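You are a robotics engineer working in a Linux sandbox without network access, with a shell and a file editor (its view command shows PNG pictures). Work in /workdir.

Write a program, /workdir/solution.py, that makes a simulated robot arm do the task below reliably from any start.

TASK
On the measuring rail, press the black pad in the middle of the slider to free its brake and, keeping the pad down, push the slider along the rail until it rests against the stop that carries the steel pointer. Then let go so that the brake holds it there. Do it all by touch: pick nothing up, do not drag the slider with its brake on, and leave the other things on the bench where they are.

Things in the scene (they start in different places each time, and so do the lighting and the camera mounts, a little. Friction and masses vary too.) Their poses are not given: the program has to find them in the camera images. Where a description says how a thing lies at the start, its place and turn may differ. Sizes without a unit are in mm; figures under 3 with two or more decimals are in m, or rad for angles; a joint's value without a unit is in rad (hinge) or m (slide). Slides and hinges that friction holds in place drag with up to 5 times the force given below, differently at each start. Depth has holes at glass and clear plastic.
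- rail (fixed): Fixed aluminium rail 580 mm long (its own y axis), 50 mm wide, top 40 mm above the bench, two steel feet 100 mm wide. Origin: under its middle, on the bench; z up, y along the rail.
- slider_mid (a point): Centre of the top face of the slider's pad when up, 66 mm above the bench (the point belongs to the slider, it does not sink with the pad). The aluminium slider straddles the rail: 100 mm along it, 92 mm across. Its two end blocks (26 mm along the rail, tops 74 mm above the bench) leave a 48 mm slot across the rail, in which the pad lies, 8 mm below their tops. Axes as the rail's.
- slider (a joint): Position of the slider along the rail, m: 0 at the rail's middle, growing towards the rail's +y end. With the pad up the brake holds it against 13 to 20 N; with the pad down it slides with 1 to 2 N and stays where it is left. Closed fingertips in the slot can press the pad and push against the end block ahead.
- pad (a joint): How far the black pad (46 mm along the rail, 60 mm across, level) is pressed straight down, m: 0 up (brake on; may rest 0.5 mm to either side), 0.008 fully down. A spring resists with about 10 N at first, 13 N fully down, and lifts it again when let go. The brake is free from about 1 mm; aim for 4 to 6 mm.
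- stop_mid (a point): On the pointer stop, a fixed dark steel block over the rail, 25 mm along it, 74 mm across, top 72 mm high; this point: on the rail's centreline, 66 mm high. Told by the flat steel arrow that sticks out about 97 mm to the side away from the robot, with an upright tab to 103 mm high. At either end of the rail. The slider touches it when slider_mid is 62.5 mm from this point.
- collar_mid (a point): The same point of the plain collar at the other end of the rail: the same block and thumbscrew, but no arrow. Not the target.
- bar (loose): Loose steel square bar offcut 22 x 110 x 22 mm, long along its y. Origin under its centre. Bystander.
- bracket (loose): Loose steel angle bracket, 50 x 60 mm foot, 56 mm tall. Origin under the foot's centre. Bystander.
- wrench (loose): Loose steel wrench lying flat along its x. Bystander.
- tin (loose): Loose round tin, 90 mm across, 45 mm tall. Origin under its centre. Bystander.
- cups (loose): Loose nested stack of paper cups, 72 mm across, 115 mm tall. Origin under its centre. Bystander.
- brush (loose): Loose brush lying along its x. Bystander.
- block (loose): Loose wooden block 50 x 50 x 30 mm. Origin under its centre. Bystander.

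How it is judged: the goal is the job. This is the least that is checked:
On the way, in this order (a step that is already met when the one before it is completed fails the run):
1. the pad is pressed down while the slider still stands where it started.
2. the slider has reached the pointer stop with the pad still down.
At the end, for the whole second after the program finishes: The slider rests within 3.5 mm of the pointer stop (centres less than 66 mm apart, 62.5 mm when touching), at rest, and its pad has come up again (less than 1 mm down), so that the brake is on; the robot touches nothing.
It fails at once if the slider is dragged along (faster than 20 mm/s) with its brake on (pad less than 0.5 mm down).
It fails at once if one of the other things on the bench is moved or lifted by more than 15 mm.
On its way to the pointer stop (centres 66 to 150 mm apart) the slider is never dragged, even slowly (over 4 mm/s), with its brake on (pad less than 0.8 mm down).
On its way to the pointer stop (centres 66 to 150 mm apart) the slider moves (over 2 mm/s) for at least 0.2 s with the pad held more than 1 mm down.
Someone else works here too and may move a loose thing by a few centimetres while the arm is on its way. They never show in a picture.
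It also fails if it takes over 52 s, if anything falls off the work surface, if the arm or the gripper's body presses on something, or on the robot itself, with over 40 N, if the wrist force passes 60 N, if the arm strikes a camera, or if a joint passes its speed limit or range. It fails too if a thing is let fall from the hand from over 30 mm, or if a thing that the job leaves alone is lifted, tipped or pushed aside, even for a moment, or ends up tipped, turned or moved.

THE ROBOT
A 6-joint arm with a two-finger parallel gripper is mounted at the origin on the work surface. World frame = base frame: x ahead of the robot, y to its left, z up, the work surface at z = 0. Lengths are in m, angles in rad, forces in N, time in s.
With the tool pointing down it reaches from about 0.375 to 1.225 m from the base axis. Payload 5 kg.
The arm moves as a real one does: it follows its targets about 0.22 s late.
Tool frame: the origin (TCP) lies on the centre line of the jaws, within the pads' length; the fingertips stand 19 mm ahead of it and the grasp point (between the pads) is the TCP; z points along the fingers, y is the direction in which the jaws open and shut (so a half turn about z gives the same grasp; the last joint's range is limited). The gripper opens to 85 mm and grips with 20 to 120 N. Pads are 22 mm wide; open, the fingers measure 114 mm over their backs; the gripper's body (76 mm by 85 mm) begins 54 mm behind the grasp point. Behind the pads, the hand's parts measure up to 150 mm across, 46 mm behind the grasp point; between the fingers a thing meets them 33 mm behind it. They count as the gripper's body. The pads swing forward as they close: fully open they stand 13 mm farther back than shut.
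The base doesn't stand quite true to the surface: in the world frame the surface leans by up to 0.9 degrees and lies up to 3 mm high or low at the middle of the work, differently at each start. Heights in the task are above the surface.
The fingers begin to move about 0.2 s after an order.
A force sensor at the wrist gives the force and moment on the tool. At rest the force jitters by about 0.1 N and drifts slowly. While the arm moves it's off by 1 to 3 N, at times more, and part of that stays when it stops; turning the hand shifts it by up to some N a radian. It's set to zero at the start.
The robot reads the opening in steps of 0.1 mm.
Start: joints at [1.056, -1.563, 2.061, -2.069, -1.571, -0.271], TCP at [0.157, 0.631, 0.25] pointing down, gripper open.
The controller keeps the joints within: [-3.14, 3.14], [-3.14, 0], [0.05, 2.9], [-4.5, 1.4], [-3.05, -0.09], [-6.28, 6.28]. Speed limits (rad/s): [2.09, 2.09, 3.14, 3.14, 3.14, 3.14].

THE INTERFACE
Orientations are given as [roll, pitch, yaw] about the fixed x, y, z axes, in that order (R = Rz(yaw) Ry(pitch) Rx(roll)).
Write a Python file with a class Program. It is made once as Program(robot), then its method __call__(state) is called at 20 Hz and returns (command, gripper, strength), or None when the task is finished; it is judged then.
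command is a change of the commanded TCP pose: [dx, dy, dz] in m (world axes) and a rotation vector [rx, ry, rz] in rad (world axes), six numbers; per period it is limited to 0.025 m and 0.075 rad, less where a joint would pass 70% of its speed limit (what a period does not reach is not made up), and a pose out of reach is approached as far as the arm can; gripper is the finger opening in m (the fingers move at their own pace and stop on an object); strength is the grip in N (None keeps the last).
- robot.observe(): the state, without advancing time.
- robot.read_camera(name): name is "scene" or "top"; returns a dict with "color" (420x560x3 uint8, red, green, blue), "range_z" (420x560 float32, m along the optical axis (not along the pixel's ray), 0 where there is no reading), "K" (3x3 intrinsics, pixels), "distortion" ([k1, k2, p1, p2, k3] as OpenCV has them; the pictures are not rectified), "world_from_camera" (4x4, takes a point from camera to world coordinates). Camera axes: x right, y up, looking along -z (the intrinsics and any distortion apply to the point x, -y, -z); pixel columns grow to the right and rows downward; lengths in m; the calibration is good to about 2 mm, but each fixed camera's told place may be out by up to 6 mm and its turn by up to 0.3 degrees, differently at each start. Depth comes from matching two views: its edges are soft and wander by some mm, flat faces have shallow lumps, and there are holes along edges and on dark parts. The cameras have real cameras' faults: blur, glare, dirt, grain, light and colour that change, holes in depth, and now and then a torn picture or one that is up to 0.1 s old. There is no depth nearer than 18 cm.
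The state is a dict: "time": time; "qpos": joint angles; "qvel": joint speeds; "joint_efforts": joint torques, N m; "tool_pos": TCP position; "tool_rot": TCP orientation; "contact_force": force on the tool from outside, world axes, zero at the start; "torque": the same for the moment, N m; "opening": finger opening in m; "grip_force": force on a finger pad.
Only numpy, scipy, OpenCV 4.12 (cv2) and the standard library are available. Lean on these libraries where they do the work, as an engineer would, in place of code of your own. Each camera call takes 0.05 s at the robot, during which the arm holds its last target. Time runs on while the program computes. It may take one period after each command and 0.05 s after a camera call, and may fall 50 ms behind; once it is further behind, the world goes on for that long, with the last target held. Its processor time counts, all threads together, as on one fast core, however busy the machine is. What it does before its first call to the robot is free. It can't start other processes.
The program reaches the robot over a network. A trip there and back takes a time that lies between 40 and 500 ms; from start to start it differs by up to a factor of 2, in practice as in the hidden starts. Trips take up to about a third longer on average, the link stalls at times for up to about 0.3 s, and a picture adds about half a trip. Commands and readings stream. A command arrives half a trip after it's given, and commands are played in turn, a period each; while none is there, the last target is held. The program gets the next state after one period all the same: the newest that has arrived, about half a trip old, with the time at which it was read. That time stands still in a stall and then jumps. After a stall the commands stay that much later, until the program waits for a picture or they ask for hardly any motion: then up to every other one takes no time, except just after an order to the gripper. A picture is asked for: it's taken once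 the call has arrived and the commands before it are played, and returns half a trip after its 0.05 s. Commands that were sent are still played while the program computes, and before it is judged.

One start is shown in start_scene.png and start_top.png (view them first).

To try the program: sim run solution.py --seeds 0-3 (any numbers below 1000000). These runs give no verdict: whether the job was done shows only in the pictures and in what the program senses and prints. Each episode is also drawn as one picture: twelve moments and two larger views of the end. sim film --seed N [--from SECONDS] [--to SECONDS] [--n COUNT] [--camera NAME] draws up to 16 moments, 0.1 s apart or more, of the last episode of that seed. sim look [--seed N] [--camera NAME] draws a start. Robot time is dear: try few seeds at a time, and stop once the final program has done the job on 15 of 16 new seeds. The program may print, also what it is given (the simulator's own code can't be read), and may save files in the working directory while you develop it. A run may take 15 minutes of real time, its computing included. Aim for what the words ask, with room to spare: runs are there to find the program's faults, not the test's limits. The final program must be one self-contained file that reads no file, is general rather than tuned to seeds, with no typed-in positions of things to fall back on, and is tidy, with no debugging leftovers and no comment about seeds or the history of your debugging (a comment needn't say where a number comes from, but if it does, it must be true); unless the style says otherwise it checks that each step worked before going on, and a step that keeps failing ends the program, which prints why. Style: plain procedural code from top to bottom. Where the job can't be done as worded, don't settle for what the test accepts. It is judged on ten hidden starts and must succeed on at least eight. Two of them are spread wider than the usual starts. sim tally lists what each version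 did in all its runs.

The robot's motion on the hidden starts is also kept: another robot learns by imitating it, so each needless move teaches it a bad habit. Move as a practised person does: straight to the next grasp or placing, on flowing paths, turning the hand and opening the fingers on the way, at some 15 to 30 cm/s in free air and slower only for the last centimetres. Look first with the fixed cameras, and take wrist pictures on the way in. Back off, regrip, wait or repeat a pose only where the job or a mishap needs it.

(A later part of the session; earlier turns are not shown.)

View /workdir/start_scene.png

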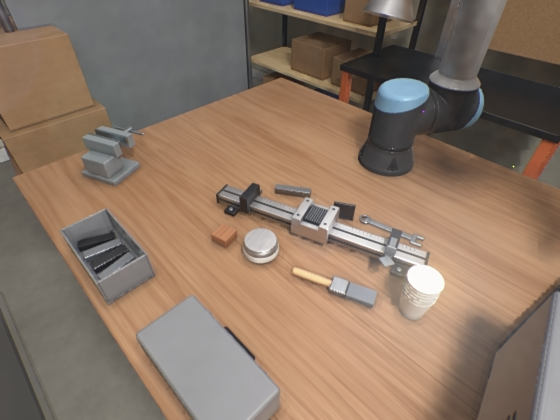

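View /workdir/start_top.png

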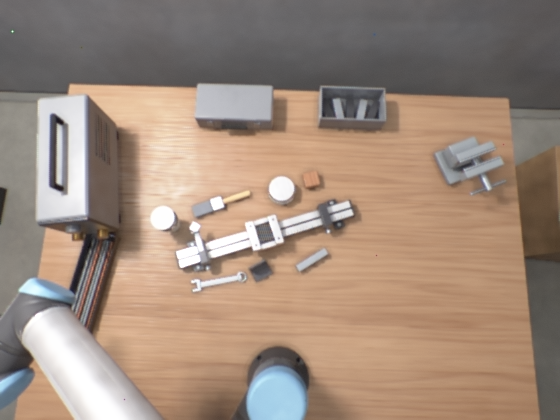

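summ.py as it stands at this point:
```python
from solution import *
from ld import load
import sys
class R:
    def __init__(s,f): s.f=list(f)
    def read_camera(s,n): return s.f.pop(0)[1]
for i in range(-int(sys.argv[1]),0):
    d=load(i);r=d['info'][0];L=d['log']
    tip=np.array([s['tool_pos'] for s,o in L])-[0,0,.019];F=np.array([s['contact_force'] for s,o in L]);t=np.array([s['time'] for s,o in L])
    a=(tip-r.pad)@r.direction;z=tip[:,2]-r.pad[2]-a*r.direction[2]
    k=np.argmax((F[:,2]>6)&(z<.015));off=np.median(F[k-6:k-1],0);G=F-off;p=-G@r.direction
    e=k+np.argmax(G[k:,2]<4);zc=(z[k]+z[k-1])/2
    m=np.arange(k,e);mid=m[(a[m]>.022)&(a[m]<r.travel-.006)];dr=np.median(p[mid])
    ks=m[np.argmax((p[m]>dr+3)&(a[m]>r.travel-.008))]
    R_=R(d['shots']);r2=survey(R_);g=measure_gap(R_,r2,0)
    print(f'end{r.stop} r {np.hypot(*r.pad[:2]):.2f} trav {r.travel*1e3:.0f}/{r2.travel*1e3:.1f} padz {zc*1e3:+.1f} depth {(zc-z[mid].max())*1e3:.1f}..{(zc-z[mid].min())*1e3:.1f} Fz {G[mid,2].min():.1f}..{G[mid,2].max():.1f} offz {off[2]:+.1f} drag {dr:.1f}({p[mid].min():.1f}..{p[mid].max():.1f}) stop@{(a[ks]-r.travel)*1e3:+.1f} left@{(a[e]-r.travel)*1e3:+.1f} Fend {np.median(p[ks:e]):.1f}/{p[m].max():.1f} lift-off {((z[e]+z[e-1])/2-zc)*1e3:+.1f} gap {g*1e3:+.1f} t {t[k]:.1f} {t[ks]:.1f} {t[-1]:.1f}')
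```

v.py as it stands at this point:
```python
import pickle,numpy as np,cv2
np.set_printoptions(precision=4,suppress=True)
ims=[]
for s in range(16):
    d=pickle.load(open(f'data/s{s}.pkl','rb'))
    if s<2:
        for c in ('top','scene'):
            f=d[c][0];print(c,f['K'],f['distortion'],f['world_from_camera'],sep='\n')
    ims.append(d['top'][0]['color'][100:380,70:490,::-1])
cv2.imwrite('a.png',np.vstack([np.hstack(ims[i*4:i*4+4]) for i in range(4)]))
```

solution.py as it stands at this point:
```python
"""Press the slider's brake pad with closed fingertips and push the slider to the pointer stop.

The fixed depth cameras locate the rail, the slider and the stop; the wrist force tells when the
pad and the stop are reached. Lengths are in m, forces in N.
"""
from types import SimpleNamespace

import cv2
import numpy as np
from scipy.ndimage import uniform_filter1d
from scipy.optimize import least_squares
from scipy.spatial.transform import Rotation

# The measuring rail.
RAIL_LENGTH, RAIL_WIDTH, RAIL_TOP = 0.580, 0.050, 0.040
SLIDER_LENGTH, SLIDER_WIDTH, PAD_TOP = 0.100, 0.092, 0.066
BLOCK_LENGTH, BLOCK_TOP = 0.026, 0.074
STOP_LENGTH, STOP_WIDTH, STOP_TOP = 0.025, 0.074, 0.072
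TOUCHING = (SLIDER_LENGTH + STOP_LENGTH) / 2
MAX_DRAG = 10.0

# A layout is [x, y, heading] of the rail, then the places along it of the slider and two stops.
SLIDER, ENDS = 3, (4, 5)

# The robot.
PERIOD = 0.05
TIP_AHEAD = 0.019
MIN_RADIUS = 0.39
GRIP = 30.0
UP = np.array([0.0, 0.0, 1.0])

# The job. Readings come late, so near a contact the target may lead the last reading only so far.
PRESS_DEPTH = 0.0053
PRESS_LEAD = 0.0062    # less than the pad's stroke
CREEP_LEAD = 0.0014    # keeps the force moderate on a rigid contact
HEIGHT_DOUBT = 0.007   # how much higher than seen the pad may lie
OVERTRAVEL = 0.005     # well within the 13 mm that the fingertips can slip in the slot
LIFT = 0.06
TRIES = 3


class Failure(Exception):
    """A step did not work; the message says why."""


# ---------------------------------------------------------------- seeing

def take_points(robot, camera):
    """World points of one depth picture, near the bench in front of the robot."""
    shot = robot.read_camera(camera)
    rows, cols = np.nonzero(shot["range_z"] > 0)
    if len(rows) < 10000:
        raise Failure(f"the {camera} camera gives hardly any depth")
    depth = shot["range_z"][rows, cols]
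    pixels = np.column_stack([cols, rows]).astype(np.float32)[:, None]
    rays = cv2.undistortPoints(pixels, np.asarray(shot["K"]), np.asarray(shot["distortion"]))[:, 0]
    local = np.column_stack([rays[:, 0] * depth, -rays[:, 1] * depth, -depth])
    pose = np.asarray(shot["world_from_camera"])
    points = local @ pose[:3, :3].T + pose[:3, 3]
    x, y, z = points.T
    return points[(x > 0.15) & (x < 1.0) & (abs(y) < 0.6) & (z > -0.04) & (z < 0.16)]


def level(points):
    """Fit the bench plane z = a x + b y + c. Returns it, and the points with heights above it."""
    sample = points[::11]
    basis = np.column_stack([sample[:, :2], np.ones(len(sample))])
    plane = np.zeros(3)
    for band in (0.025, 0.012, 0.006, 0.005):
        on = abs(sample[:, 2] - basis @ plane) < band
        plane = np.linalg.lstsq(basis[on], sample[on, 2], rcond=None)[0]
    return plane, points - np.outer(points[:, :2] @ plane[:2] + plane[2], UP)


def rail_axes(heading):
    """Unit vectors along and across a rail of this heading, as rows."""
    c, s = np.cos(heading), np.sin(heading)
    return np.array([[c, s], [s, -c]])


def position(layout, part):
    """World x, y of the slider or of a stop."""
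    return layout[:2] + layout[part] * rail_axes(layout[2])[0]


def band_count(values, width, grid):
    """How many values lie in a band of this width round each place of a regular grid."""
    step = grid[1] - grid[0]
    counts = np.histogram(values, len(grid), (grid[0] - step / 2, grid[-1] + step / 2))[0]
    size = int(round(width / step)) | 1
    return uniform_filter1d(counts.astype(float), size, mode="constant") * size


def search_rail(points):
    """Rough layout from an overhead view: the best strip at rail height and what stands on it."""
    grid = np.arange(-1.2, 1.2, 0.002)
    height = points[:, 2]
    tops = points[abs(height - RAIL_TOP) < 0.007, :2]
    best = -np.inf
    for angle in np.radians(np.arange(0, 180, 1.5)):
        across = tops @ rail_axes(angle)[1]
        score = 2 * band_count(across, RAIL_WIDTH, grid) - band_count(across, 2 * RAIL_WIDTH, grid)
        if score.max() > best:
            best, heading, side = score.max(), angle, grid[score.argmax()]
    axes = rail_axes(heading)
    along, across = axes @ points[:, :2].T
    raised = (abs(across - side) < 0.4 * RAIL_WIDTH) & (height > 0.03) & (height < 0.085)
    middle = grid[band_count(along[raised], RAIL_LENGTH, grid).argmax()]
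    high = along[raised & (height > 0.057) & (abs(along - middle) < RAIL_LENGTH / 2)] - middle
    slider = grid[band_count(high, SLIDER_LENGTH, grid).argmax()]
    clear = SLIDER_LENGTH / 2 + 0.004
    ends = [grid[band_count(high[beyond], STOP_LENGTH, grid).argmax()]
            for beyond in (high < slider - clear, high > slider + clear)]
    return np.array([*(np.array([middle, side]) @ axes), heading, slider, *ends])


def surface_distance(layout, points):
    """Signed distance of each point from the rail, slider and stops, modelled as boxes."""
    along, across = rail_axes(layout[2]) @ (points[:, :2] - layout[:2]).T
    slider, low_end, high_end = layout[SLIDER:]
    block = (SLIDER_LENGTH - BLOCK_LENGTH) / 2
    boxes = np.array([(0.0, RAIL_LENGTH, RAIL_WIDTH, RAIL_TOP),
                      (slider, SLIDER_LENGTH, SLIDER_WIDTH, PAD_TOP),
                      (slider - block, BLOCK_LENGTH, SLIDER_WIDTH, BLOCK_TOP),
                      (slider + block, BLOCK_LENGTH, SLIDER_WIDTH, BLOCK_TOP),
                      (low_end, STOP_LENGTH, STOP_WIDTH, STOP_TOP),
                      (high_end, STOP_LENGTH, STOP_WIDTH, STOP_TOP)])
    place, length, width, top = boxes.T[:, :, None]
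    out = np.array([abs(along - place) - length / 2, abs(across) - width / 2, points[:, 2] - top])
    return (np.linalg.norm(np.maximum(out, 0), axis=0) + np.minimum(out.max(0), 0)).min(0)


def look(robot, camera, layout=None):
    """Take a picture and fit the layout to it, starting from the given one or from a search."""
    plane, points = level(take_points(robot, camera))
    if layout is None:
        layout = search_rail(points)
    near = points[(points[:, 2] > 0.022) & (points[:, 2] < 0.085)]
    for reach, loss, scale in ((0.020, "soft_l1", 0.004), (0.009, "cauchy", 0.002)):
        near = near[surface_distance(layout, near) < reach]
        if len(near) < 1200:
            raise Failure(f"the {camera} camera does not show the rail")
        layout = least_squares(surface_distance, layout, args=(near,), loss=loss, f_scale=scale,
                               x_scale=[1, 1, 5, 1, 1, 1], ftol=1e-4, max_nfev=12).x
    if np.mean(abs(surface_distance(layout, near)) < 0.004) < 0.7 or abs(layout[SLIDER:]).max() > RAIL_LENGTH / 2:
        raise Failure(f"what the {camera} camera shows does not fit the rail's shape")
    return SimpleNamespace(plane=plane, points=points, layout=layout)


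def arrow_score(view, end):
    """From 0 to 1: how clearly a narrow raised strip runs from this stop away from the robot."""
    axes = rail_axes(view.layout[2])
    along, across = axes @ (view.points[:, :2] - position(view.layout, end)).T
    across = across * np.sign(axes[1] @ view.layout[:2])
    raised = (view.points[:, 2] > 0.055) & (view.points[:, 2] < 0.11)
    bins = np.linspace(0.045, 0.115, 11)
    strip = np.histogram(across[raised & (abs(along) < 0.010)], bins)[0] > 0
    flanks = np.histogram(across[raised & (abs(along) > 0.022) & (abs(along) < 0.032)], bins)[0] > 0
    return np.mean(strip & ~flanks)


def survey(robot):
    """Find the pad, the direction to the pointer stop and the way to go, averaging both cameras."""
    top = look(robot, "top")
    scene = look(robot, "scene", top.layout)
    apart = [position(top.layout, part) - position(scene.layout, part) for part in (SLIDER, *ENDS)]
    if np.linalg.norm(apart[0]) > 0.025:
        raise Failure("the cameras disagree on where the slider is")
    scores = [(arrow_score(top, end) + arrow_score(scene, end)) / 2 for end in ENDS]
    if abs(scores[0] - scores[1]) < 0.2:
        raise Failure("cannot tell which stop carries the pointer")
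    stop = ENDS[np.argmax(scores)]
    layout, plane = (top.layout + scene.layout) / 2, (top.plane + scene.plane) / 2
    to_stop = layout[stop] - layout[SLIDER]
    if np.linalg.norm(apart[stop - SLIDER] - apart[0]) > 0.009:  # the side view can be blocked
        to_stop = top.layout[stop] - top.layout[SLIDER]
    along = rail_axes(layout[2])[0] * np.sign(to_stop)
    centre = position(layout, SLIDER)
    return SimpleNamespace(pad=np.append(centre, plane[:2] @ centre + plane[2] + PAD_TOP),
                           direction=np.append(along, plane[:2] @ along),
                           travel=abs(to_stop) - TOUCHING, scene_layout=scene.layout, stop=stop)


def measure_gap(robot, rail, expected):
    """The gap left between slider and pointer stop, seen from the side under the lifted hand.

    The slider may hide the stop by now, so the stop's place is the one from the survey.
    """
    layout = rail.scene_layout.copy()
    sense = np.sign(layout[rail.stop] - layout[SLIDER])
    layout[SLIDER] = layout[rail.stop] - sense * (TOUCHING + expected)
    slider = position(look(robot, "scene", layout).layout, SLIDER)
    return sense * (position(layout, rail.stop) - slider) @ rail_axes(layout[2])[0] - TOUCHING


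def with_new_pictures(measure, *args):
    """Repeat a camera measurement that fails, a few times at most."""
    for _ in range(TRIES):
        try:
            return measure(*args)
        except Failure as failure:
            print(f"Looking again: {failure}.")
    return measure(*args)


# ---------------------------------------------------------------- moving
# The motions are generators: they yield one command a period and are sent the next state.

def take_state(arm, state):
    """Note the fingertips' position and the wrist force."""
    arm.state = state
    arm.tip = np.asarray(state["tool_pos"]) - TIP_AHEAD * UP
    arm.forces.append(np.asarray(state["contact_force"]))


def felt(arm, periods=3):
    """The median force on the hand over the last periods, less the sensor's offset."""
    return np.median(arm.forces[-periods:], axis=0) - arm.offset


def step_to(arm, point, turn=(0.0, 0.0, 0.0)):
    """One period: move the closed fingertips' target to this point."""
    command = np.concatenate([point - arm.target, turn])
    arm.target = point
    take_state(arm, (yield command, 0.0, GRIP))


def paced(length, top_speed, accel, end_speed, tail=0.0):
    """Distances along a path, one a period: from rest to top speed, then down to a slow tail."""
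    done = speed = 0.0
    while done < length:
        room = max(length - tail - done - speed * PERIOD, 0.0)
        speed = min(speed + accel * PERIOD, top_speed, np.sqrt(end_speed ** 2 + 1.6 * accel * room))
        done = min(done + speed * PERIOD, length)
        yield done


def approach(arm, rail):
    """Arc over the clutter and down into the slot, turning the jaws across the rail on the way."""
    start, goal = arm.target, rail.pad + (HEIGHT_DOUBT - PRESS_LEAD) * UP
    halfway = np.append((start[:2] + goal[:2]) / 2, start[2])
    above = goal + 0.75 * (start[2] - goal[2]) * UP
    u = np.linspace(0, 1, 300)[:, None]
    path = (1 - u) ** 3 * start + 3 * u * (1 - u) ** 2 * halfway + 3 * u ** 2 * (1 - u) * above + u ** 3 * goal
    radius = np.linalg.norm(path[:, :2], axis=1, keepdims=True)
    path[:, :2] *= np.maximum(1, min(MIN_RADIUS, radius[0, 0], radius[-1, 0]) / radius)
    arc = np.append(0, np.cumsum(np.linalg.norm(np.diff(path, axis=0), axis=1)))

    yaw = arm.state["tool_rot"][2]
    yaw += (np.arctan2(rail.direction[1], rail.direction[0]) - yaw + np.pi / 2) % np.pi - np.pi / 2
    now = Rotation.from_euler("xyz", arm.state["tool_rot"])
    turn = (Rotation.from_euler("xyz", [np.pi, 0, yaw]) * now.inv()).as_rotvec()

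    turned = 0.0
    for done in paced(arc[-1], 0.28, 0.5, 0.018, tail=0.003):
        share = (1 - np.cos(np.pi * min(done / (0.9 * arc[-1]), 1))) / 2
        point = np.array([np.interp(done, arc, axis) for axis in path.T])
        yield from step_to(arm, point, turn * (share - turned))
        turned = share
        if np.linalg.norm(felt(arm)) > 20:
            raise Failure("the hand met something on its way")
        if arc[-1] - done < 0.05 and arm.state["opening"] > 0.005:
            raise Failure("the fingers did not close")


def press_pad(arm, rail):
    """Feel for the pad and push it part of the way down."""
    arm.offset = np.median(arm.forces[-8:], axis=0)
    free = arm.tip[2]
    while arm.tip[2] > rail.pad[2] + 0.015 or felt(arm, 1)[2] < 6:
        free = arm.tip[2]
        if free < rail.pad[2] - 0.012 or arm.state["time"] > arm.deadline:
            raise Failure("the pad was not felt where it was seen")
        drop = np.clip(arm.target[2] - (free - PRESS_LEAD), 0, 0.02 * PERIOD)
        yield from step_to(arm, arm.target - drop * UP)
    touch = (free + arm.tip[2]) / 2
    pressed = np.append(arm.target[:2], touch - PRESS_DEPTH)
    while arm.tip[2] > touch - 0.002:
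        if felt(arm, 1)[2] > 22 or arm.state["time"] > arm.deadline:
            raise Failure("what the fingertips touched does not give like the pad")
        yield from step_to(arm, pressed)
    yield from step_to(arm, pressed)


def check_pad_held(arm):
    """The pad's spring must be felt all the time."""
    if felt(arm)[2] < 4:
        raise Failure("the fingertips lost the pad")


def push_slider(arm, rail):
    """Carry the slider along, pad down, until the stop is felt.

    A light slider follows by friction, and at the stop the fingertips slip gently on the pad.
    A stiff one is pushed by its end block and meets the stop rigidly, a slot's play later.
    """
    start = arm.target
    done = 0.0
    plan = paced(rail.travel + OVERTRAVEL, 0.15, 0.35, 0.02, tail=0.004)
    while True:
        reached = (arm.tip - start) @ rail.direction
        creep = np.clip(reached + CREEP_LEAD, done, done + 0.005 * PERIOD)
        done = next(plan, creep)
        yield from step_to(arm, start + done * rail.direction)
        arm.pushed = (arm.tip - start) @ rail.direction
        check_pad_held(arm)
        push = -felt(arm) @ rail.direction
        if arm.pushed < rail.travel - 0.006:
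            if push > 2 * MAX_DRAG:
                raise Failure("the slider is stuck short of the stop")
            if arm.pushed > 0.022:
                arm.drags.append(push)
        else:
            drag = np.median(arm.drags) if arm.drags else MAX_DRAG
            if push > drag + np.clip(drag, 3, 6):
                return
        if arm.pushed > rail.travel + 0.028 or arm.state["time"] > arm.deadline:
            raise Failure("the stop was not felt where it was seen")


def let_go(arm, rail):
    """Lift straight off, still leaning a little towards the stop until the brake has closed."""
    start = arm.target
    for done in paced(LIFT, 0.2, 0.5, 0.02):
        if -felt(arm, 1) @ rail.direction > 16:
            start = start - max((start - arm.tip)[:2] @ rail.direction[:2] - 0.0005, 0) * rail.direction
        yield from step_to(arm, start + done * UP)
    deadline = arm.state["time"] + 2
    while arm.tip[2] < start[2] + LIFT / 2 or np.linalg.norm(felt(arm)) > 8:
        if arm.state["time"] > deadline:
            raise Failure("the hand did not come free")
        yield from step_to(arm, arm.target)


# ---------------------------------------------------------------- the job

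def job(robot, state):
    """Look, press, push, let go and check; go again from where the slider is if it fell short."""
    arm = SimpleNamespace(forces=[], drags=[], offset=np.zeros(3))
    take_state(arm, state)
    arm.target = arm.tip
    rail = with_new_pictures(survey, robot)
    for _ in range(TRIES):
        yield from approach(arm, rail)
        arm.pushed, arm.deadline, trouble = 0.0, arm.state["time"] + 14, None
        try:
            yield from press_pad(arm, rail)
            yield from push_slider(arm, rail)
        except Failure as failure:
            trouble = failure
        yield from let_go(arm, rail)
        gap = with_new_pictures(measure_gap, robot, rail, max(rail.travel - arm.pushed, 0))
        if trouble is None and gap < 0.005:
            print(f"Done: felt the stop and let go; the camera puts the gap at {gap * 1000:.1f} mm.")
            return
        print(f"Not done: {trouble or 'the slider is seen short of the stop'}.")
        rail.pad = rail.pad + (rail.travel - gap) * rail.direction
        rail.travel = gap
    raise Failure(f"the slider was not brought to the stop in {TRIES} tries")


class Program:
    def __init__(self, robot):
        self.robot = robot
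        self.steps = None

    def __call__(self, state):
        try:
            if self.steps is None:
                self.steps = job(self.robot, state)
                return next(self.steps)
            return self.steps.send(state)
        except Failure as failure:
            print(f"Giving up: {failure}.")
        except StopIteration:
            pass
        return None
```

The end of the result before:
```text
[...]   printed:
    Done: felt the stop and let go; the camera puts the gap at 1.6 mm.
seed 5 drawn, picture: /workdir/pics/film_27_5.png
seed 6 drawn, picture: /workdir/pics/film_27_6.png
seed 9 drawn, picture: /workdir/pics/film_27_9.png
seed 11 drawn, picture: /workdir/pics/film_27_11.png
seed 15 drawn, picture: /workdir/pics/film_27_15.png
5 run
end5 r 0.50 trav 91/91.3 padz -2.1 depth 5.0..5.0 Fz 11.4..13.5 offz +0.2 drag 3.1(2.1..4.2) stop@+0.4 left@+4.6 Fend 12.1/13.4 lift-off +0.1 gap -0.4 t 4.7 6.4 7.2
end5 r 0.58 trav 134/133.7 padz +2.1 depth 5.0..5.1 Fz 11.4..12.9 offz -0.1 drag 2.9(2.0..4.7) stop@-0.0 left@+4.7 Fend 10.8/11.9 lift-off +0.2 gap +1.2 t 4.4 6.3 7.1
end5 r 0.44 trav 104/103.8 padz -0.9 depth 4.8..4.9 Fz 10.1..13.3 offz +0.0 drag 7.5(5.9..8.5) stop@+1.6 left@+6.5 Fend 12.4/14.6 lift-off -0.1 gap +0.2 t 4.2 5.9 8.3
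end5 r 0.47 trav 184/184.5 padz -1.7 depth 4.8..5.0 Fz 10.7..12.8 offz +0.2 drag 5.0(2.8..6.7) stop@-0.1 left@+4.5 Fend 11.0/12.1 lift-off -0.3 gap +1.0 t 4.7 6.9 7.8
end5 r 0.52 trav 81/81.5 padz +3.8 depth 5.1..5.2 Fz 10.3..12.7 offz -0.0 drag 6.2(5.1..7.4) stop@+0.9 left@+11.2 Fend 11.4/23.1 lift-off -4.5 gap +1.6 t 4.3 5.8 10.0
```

```bash
cd /workdir; python - <<'E'
s=open('solution.py').read()
a=s.index("    start = arm.target\n    done = 0.0\n    plan");b=s.index("def let_go")
s=s[:a]+'''    start, brisk = arm.target, rail.travel + OVERTRAVEL
    plan = paced(brisk, 0.15, 0.35, 0.02, tail=0.004)
    done = reached = 0.0
    while True:
        creep = np.clip(reached + CREEP_LEAD, done, done + 0.005 * PERIOD)
        done = next(plan, creep)
        yield from step_to(arm, start + done * rail.direction)
        reached = (arm.tip - start) @ rail.direction
        push = -felt(arm) @ rail.direction
        if felt(arm)[2] < 4:
            raise Failure("the fingertips lost the pad")
        if reached < rail.travel - 0.006:
            if push > 2 * MAX_DRAG:
                raise Failure("the slider is stuck short of the stop")
            if reached > 0.022:
                arm.drags.append(push)
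        elif done >= brisk and push > (np.median(arm.drags) if arm.drags else MAX_DRAG) + STOP_RISE:
            return
        if reached > rail.travel + 0.028 or arm.state["time"] > arm.deadline:
            raise Failure("the stop was not felt where it was seen")


'''+s[b:]
a=s.index("def check_pad_held");b=s.index("def push_slider");s=s[:a]+s[b:]
s=s.replace("LIFT = 0.06\n","STOP_RISE = 3.0        # rise of the push above the slider's drag that tells the stop\nLIFT = 0.06\n")
s=s.replace('arm.pushed, arm.deadline, trouble = 0.0, arm.state["time"] + 14, None','arm.deadline, trouble = arm.state["time"] + 14, None')
s=s.replace('''        gap = with_new_pictures(measure_gap, robot, rail, max(rail.travel - arm.pushed, 0))
''','''        pushed = (arm.tip - rail.pad)[:2] @ rail.direction[:2]
        gap = with_new_pictures(measure_gap, robot, rail, max(rail.travel - pushed, 0))
''')
s=s.replace('''        rail.pad = rail.pad + (rail.travel - gap) * rail.direction
        rail.travel = gap
''','''        resume = max(pushed - 0.003, 0)  # just behind where the fingertips left the slot
        rail.pad = rail.pad + resume * rail.direction
        rail.travel -= resume
''')
s=s.replace("apart[stop - SLIDER]","apart[stop - SLIDER]")
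open('solution.py','w').write(s)
E
cat > t3.py <<'E'
import solution as S, numpy as np, pickle
from solution import *
class R:
    def __init__(s,d,i): s.d=d;s.i=i
    def read_camera(s,n): return s.d[n][s.i]
o=[]
for s in range(16):
  d=pickle.load(open(f'data/s{s}.pkl','rb'))
  for i in range(3):
    r=R(d,i);t=look(r,'top');c=look(r,'scene',t.layout);row=[]
    for v in (t,c):
        n=v.points[(v.points[:,2]>.022)&(v.points[:,2]<.085)];e=surface_distance(v.layout,n);e=e[e<.009];row+=[len(e),np.mean(abs(e)<.004)]
    row.append(abs(np.diff([(arrow_score(t,e)+arrow_score(c,e))/2 for e in ENDS]))[0]);row.append(np.linalg.norm(position(t.layout,3)-position(c.layout,3)));o.append(row)
print(np.min(o,0),np.max(o,0))
E
python t3.py; cat solution.py wrap.py > dev.py; sim run dev.py --seeds 3,15 | grep -v drawn; python summ.py 2
# forced retry: first camera check reports a false gap
(cat solution.py; echo '
_mg=measure_gap;_n=[]
def measure_gap(*a):
    _n.append(1); return _mg(*a)+(0.02 if len(_n)==1 else 0)'; cat wrap.py) > dev2.py; sim run dev2.py --seeds 7
```

```text
[3.33400000e+03 8.24404762e-01 3.64900000e+03 9.24552761e-01
 4.00000000e-01 8.87307445e-04] [3.63700000e+03 8.72687103e-01 6.43000000e+03 9.58333333e-01
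 8.00000000e-01 1.16439655e-02]
seed 3: ran (9.22 s, 0.07 s of it while the program computed)
  peaks (forces smoothed over 0.04 s; joint_speed as a share of its limit): {'wrist_N': 17.19, 'joint_speed': 0.28}
  printed:
    Done: felt the stop and let go; the camera puts the gap at -0.9 mm.
seed 15: ran (8.34 s)
  peaks (forces smoothed over 0.04 s; joint_speed as a share of its limit): {'wrist_N': 16.44, 'joint_speed': 0.31}
  printed:
    Done: felt the stop and let go; the camera puts the gap at 0.9 mm.
2 run
end4 r 0.55 trav 168/167.9 padz -3.4 depth 5.0..5.2 Fz 10.0..12.6 offz +0.1 drag 8.2(6.5..9.5) stop@+3.1 left@+4.5 Fend 11.8/12.7 lift-off -1.5 gap -0.9 t 4.6 6.8 7.6
end5 r 0.52 trav 81/81.5 padz +2.9 depth 5.1..5.2 Fz 11.8..13.5 offz +0.1 drag 6.0(5.1..6.8) stop@+0.9 left@+4.6 Fend 10.0/10.4 lift-off -0.3 gap +0.9 t 4.2 5.8 6.6
seed 7: ran (11.52 s, 0.08 s of it while the program computed)
  peaks (forces smoothed over 0.04 s; joint_speed as a share of its limit): {'wrist_N': 17.63, 'joint_speed': 0.27}
  printed:
    Not done: the slider is seen short of the stop.
    Done: felt the stop and let go; the camera puts the gap at -0.2 mm.
seed 7 drawn, picture: /workdir/pics/film_30_7.png
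1 run
```

```bash
cd /workdir; sim run solution.py --seeds 1000-1007
```

```text
seed 1000: ran (9.64 s)
  peaks (forces smoothed over 0.04 s; joint_speed as a share of its limit): {'wrist_N': 15.99, 'joint_speed': 0.32}
  printed:
    Done: felt the stop and let go; the camera puts the gap at 0.5 mm.
seed 1001: ran (9.39 s, 0.06 s of it while the program computed)
  peaks (forces smoothed over 0.04 s; joint_speed as a share of its limit): {'wrist_N': 17.95, 'joint_speed': 0.35}
  printed:
    Done: felt the stop and let go; the camera puts the gap at -2.5 mm.
seed 1002: ran (8.58 s, 0.14 s of it while the program computed)
  peaks (forces smoothed over 0.04 s; joint_speed as a share of its limit): {'wrist_N': 16.74, 'joint_speed': 0.26}
  printed:
    Done: felt the stop and let go; the camera puts the gap at 0.9 mm.
seed 1003: ran (8.92 s)
  peaks (forces smoothed over 0.04 s; joint_speed as a share of its limit): {'wrist_N': 16.59, 'joint_speed': 0.32}
  printed:
    Done: felt the stop and let go; the camera puts the gap at -0.6 mm.
seed 1004: ran (8.97 s, 0.05 s of it while the program computed)
  peaks (forces smoothed over 0.04 s; joint_speed as a share of its limit): {'wrist_N': 16.47, 'joint_speed': 0.32}
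  printed:
    Done: felt the stop and let go; the camera puts the gap at 1.3 mm.
seed 1005: ran (9.1 s, 0.08 s of it while the program computed)
  peaks (forces smoothed over 0.04 s; joint_speed as a share of its limit): {'wrist_N': 16.01, 'joint_speed': 0.32}
  printed:
    Done: felt the stop and let go; the camera puts the gap at 0.2 mm.
seed 1006: ran (9.09 s)
  peaks (forces smoothed over 0.04 s; joint_speed as a share of its limit): {'wrist_N': 16.02, 'joint_speed': 0.33}
  printed:
    Done: felt the stop and let go; the camera puts the gap at -0.8 mm.
seed 1007: ran (8.74 s, 0.1 s of it while the program computed)
  peaks (forces smoothed over 0.04 s; joint_speed as a share of its limit): {'wrist_N': 16.13, 'joint_speed': 0.28}
  printed:
    Done: felt the stop and let go; the camera puts the gap at 1.6 mm.
seed 1000 drawn, picture: /workdir/pics/film_38_1000.png
seed 1001 drawn, picture: /workdir/pics/film_38_1001.png
seed 1002 drawn, picture: /workdir/pics/film_38_1002.png
seed 1003 drawn, picture: /workdir/pics/film_38_1003.png
seed 1004 drawn, picture: /workdir/pics/film_38_1004.png
seed 1005 drawn, picture: /workdir/pics/film_38_1005.png
seed 1006 drawn, picture: /workdir/pics/film_38_1006.png
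seed 1007 drawn, picture: /workdir/pics/film_38_1007.png
8 run
```

View /workdir/pics/film_38_1001.png

```bash
cd /workdir; sim run solution.py --seeds 1008-1015 | grep -v drawn; python - <<'E'
import cv2,glob,numpy as np
for n,rg in (('a',range(1000,1008)),('b',range(1008,1016))):
    ims=[]
    for s in rg:
        im=cv2.imread(glob.glob(f'pics/film_*_{s}.png')[-1])[675:,600:][110:350,140:500]
        im=cv2.resize(im,None,fx=1.4,fy=1.4,interpolation=cv2.INTER_CUBIC);cv2.putText(im,str(s),(5,20),0,.7,(0,255,255),2);ims.append(im)
    cv2.imwrite(n+'.png',np.vstack([np.hstack(ims[:4]),np.hstack(ims[4:])]))
cv2.imwrite('a.png',np.vstack([cv2.imread('a.png'),cv2.imread('b.png')]))
E
```

View /workdir/a.png

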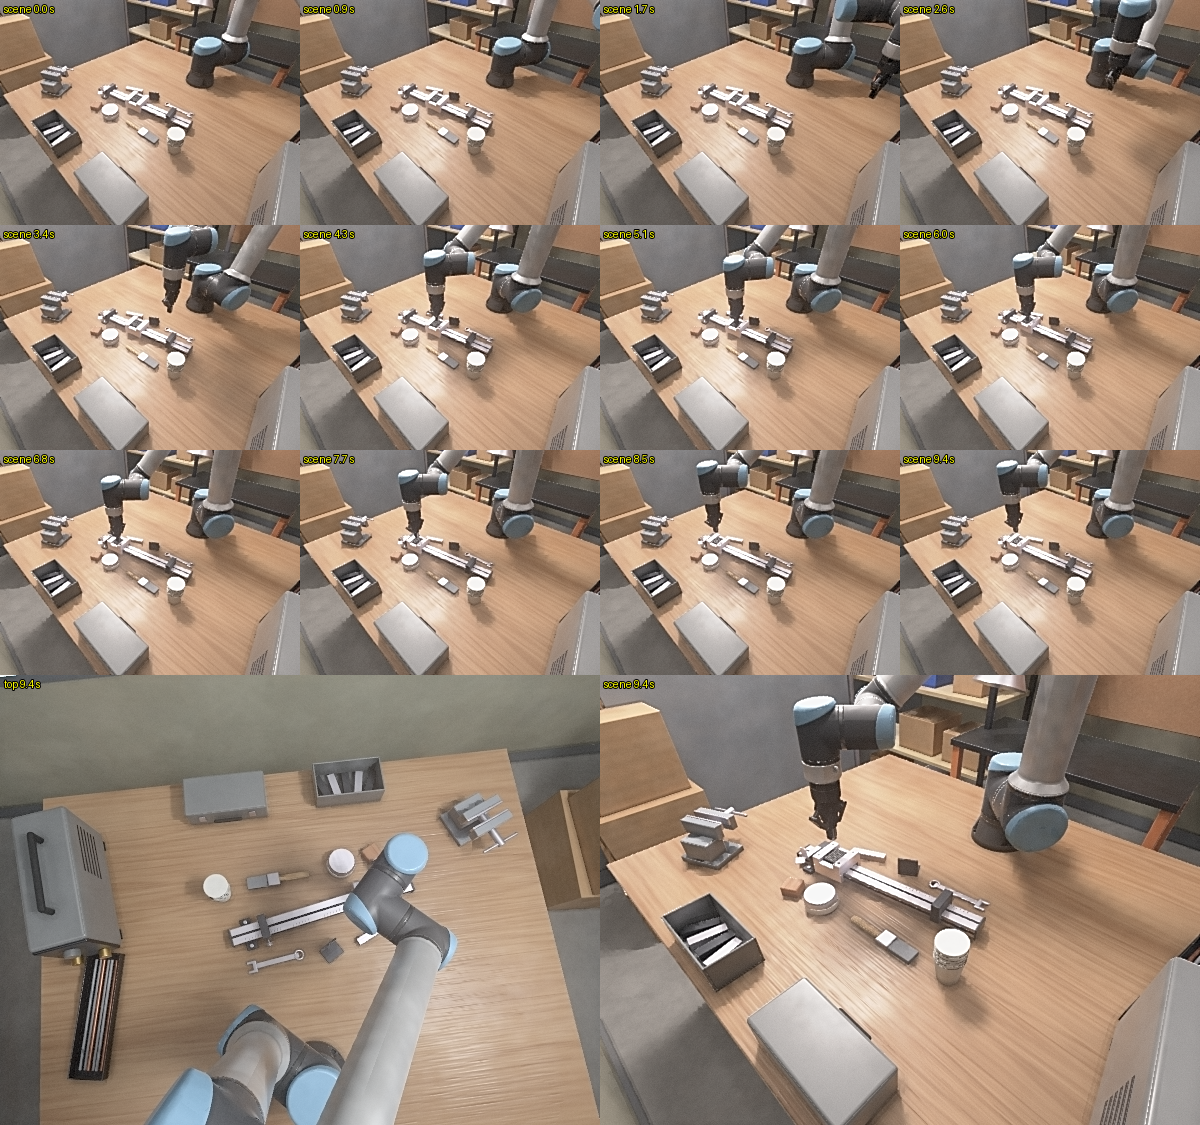

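```text
seed 1008: ran (8.77 s)
  peaks (forces smoothed over 0.04 s; joint_speed as a share of its limit): {'wrist_N': 17.16, 'joint_speed': 0.36}
  printed:
    Done: felt the stop and let go; the camera puts the gap at -0.1 mm.
seed 1009: ran (8.97 s, 0.06 s of it while the program computed)
  peaks (forces smoothed over 0.04 s; joint_speed as a share of its limit): {'wrist_N': 16.58, 'joint_speed': 0.27}
  printed:
    Done: felt the stop and let go; the camera puts the gap at 0.3 mm.
seed 1010: ran (8.45 s, 0.07 s of it while the program computed)
  peaks (forces smoothed over 0.04 s; joint_speed as a share of its limit): {'wrist_N': 17.52, 'joint_speed': 0.34}
  printed:
    Done: felt the stop and let go; the camera puts the gap at -0.5 mm.
seed 1011: ran (8.75 s, 0.07 s of it while the program computed)
  peaks (forces smoothed over 0.04 s; joint_speed as a share of its limit): {'wrist_N': 15.91, 'joint_speed': 0.29}
  printed:
    Done: felt the stop and let go; the camera puts the gap at -0.2 mm.
seed 1012: ran (8.92 s, 0.09 s of it while the program computed)
  peaks (forces smoothed over 0.04 s; joint_speed as a share of its limit): {'wrist_N': 16.64, 'joint_speed': 0.33}
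  printed:
    Done: felt the stop and let go; the camera puts the gap at 0.0 mm.
seed 1013: ran (9.3 s, 0.09 s of it while the program computed)
  peaks (forces smoothed over 0.04 s; joint_speed as a share of its limit): {'wrist_N': 17.36, 'joint_speed': 0.29}
  printed:
    Done: felt the stop and let go; the camera puts the gap at -0.7 mm.
seed 1014: ran (9.09 s, 0.07 s of it while the program computed)
  peaks (forces smoothed over 0.04 s; joint_speed as a share of its limit): {'wrist_N': 16.47, 'joint_speed': 0.31}
  printed:
    Done: felt the stop and let go; the camera puts the gap at -0.8 mm.
seed 1015: ran (9.38 s, 0.06 s of it while the program computed)
  peaks (forces smoothed over 0.04 s; joint_speed as a share of its limit): {'wrist_N': 15.81, 'joint_speed': 0.35}
  printed:
    Done: felt the stop and let go; the camera puts the gap at -1.1 mm.
8 run
```

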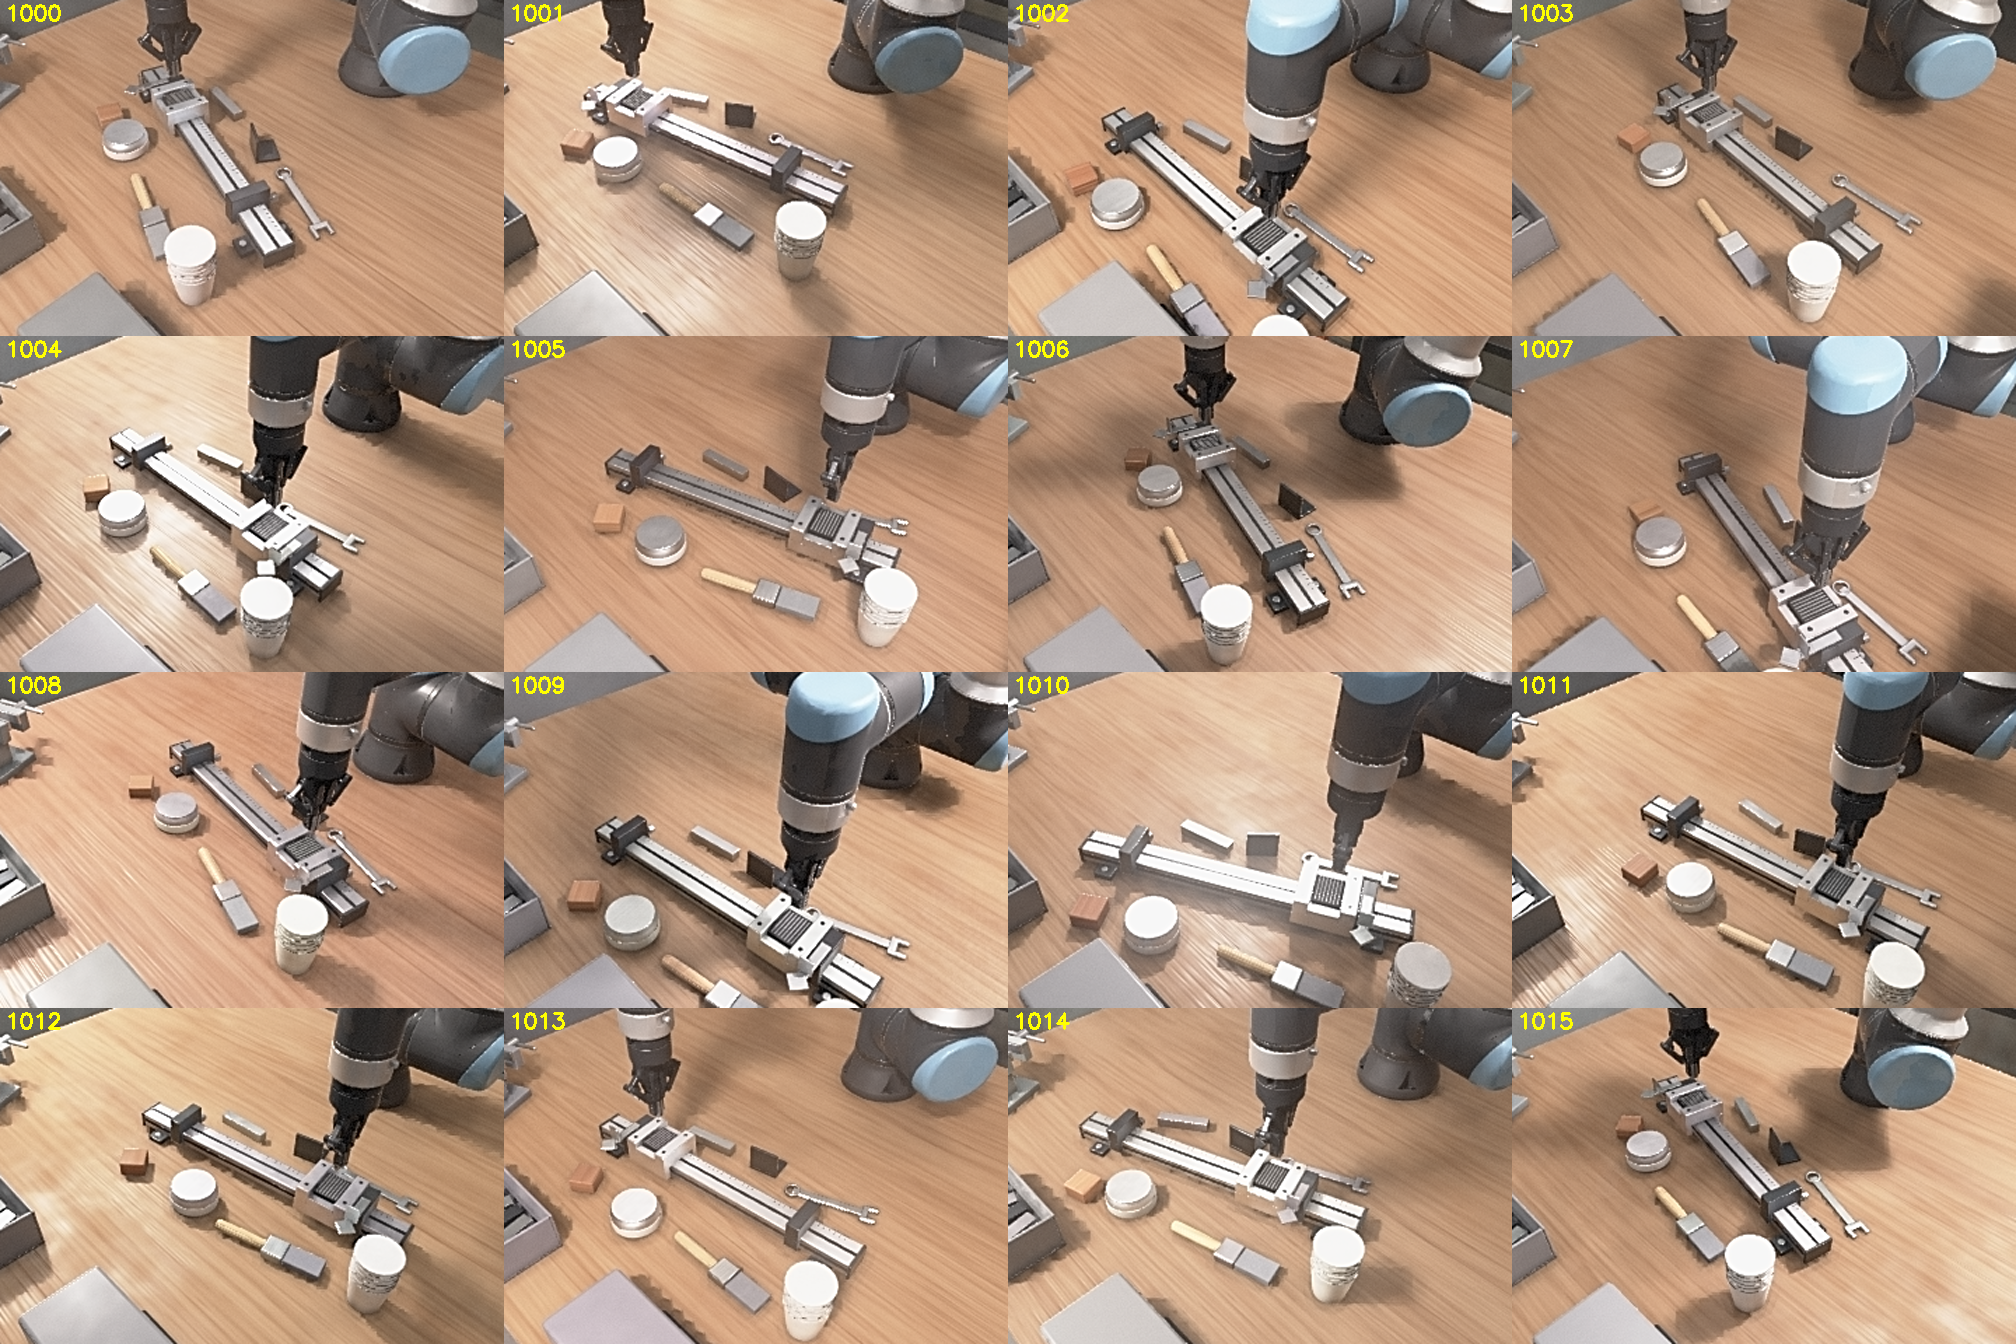

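```bash
cd /workdir; mkdir -p dev; mv cap.py v.py v2.py v3.py t.py t2.py t3.py per.py mot.py wrap.py show.py summ.py ld.py dev.py dev2.py a.png b.png data dev/; rm -rf __pycache__; ls; sim tally; grep -n -i "seed\|pickle\|open(" solution.py; sed -n '/^def push_slider/,$p' solution.py
```

```text
dev
pics
solution.py
start_scene.png
start_top.png
version 1, cap.py: 16 runs, on seeds 0-15; peak wrist force 0 N, highest fall 0 mm, largest shift of a thing to be left alone 0 mm
version 2, dev.py: 1 runs, on seeds 0; peak wrist force 60 N, highest fall 0 mm, largest shift of a thing to be left alone 0 mm
version 3, dev.py: 1 runs, on seeds 0; peak wrist force 60 N, highest fall 0 mm, largest shift of a thing to be left alone 0 mm
version 4, dev.py: 4 runs, on seeds 0-3; peak wrist force 37 N, highest fall 0 mm, largest shift of a thing to be left alone 0 mm
version 5, dev.py: 5 runs, on seeds 5-6,9,11,15; peak wrist force 27 N, highest fall 0 mm, largest shift of a thing to be left alone 0 mm
version 6, dev.py: 2 runs, on seeds 3,15; peak wrist force 17 N, highest fall 0 mm, largest shift of a thing to be left alone 0 mm
version 7, dev2.py: 1 runs, on seeds 7; peak wrist force 18 N, highest fall 0 mm, largest shift of a thing to be left alone 0 mm
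version 8, solution.py as it stands: 16 runs, on seeds 1000-1015; peak wrist force 18 N, highest fall 0 mm, largest shift of a thing to be left alone 0 mm
def push_slider(arm, rail):
    """Carry the slider along, pad down, until the stop is felt.

    A light slider follows by friction, and at the stop the fingertips slip gently on the pad.
    A stiff one is pushed by its end block and meets the stop rigidly, a slot's play later.
    """
    start, brisk = arm.target, rail.travel + OVERTRAVEL
    plan = paced(brisk, 0.15, 0.35, 0.02, tail=0.004)
    done = reached = 0.0
    while True:
        creep = np.clip(reached + CREEP_LEAD, done, done + 0.005 * PERIOD)
        done = next(plan, creep)
        yield from step_to(arm, start + done * rail.direction)
        reached = (arm.tip - start) @ rail.direction
        push = -felt(arm) @ rail.direction
        if felt(arm)[2] < 4:
            raise Failure("the fingertips lost the pad")
        if reached < rail.travel - 0.006:
            if push > 2 * MAX_DRAG:
                raise Failure("the slider is stuck short of the stop")
            if reached > 0.022:
                arm.drags.append(push)
        elif done >= brisk and push > (np.median(arm.drags) if arm.drags else MAX_DRAG) + STOP_RISE:
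            return
        if reached > rail.travel + 0.028 or arm.state["time"] > arm.deadline:
            raise Failure("the stop was not felt where it was seen")


def let_go(arm, rail):
    """Lift straight off, still leaning a little towards the stop until the brake has closed."""
    start = arm.target
    for done in paced(LIFT, 0.2, 0.5, 0.02):
        if -felt(arm, 1) @ rail.direction > 16:
            start = start - max((start - arm.tip)[:2] @ rail.direction[:2] - 0.0005, 0) * rail.direction
        yield from step_to(arm, start + done * UP)
    deadline = arm.state["time"] + 2
    while arm.tip[2] < start[2] + LIFT / 2 or np.linalg.norm(felt(arm)) > 8:
        if arm.state["time"] > deadline:
            raise Failure("the hand did not come free")
        yield from step_to(arm, arm.target)


# ---------------------------------------------------------------- the job

def job(robot, state):
    """Look, press, push, let go and check; go again from where the slider is if it fell short."""
    arm = SimpleNamespace(forces=[], drags=[], offset=np.zeros(3))
    take_state(arm, state)
    arm.target = arm.tip
    rail = with_new_pictures(survey, robot)
    for _ in range(TRIES):
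        yield from approach(arm, rail)
        arm.deadline, trouble = arm.state["time"] + 14, None
        try:
            yield from press_pad(arm, rail)
            yield from push_slider(arm, rail)
        except Failure as failure:
            trouble = failure
        yield from let_go(arm, rail)
        pushed = (arm.tip - rail.pad)[:2] @ rail.direction[:2]
        gap = with_new_pictures(measure_gap, robot, rail, max(rail.travel - pushed, 0))
        if trouble is None and gap < 0.005:
            print(f"Done: felt the stop and let go; the camera puts the gap at {gap * 1000:.1f} mm.")
            return
        print(f"Not done: {trouble or 'the slider is seen short of the stop'}.")
        resume = max(pushed - 0.003, 0)  # just behind where the fingertips left the slot
        rail.pad = rail.pad + resume * rail.direction
        rail.travel -= resume
    raise Failure(f"the slider was not brought to the stop in {TRIES} tries")


class Program:
    def __init__(self, robot):
        self.robot = robot
        self.steps = None

    def __call__(self, state):
        try:
            if self.steps is None:
                self.steps = job(self.robot, state)
                return next(self.steps)
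            return self.steps.send(state)
        except Failure as failure:
            print(f"Giving up: {failure}.")
        except StopIteration:
            pass
        return None
```

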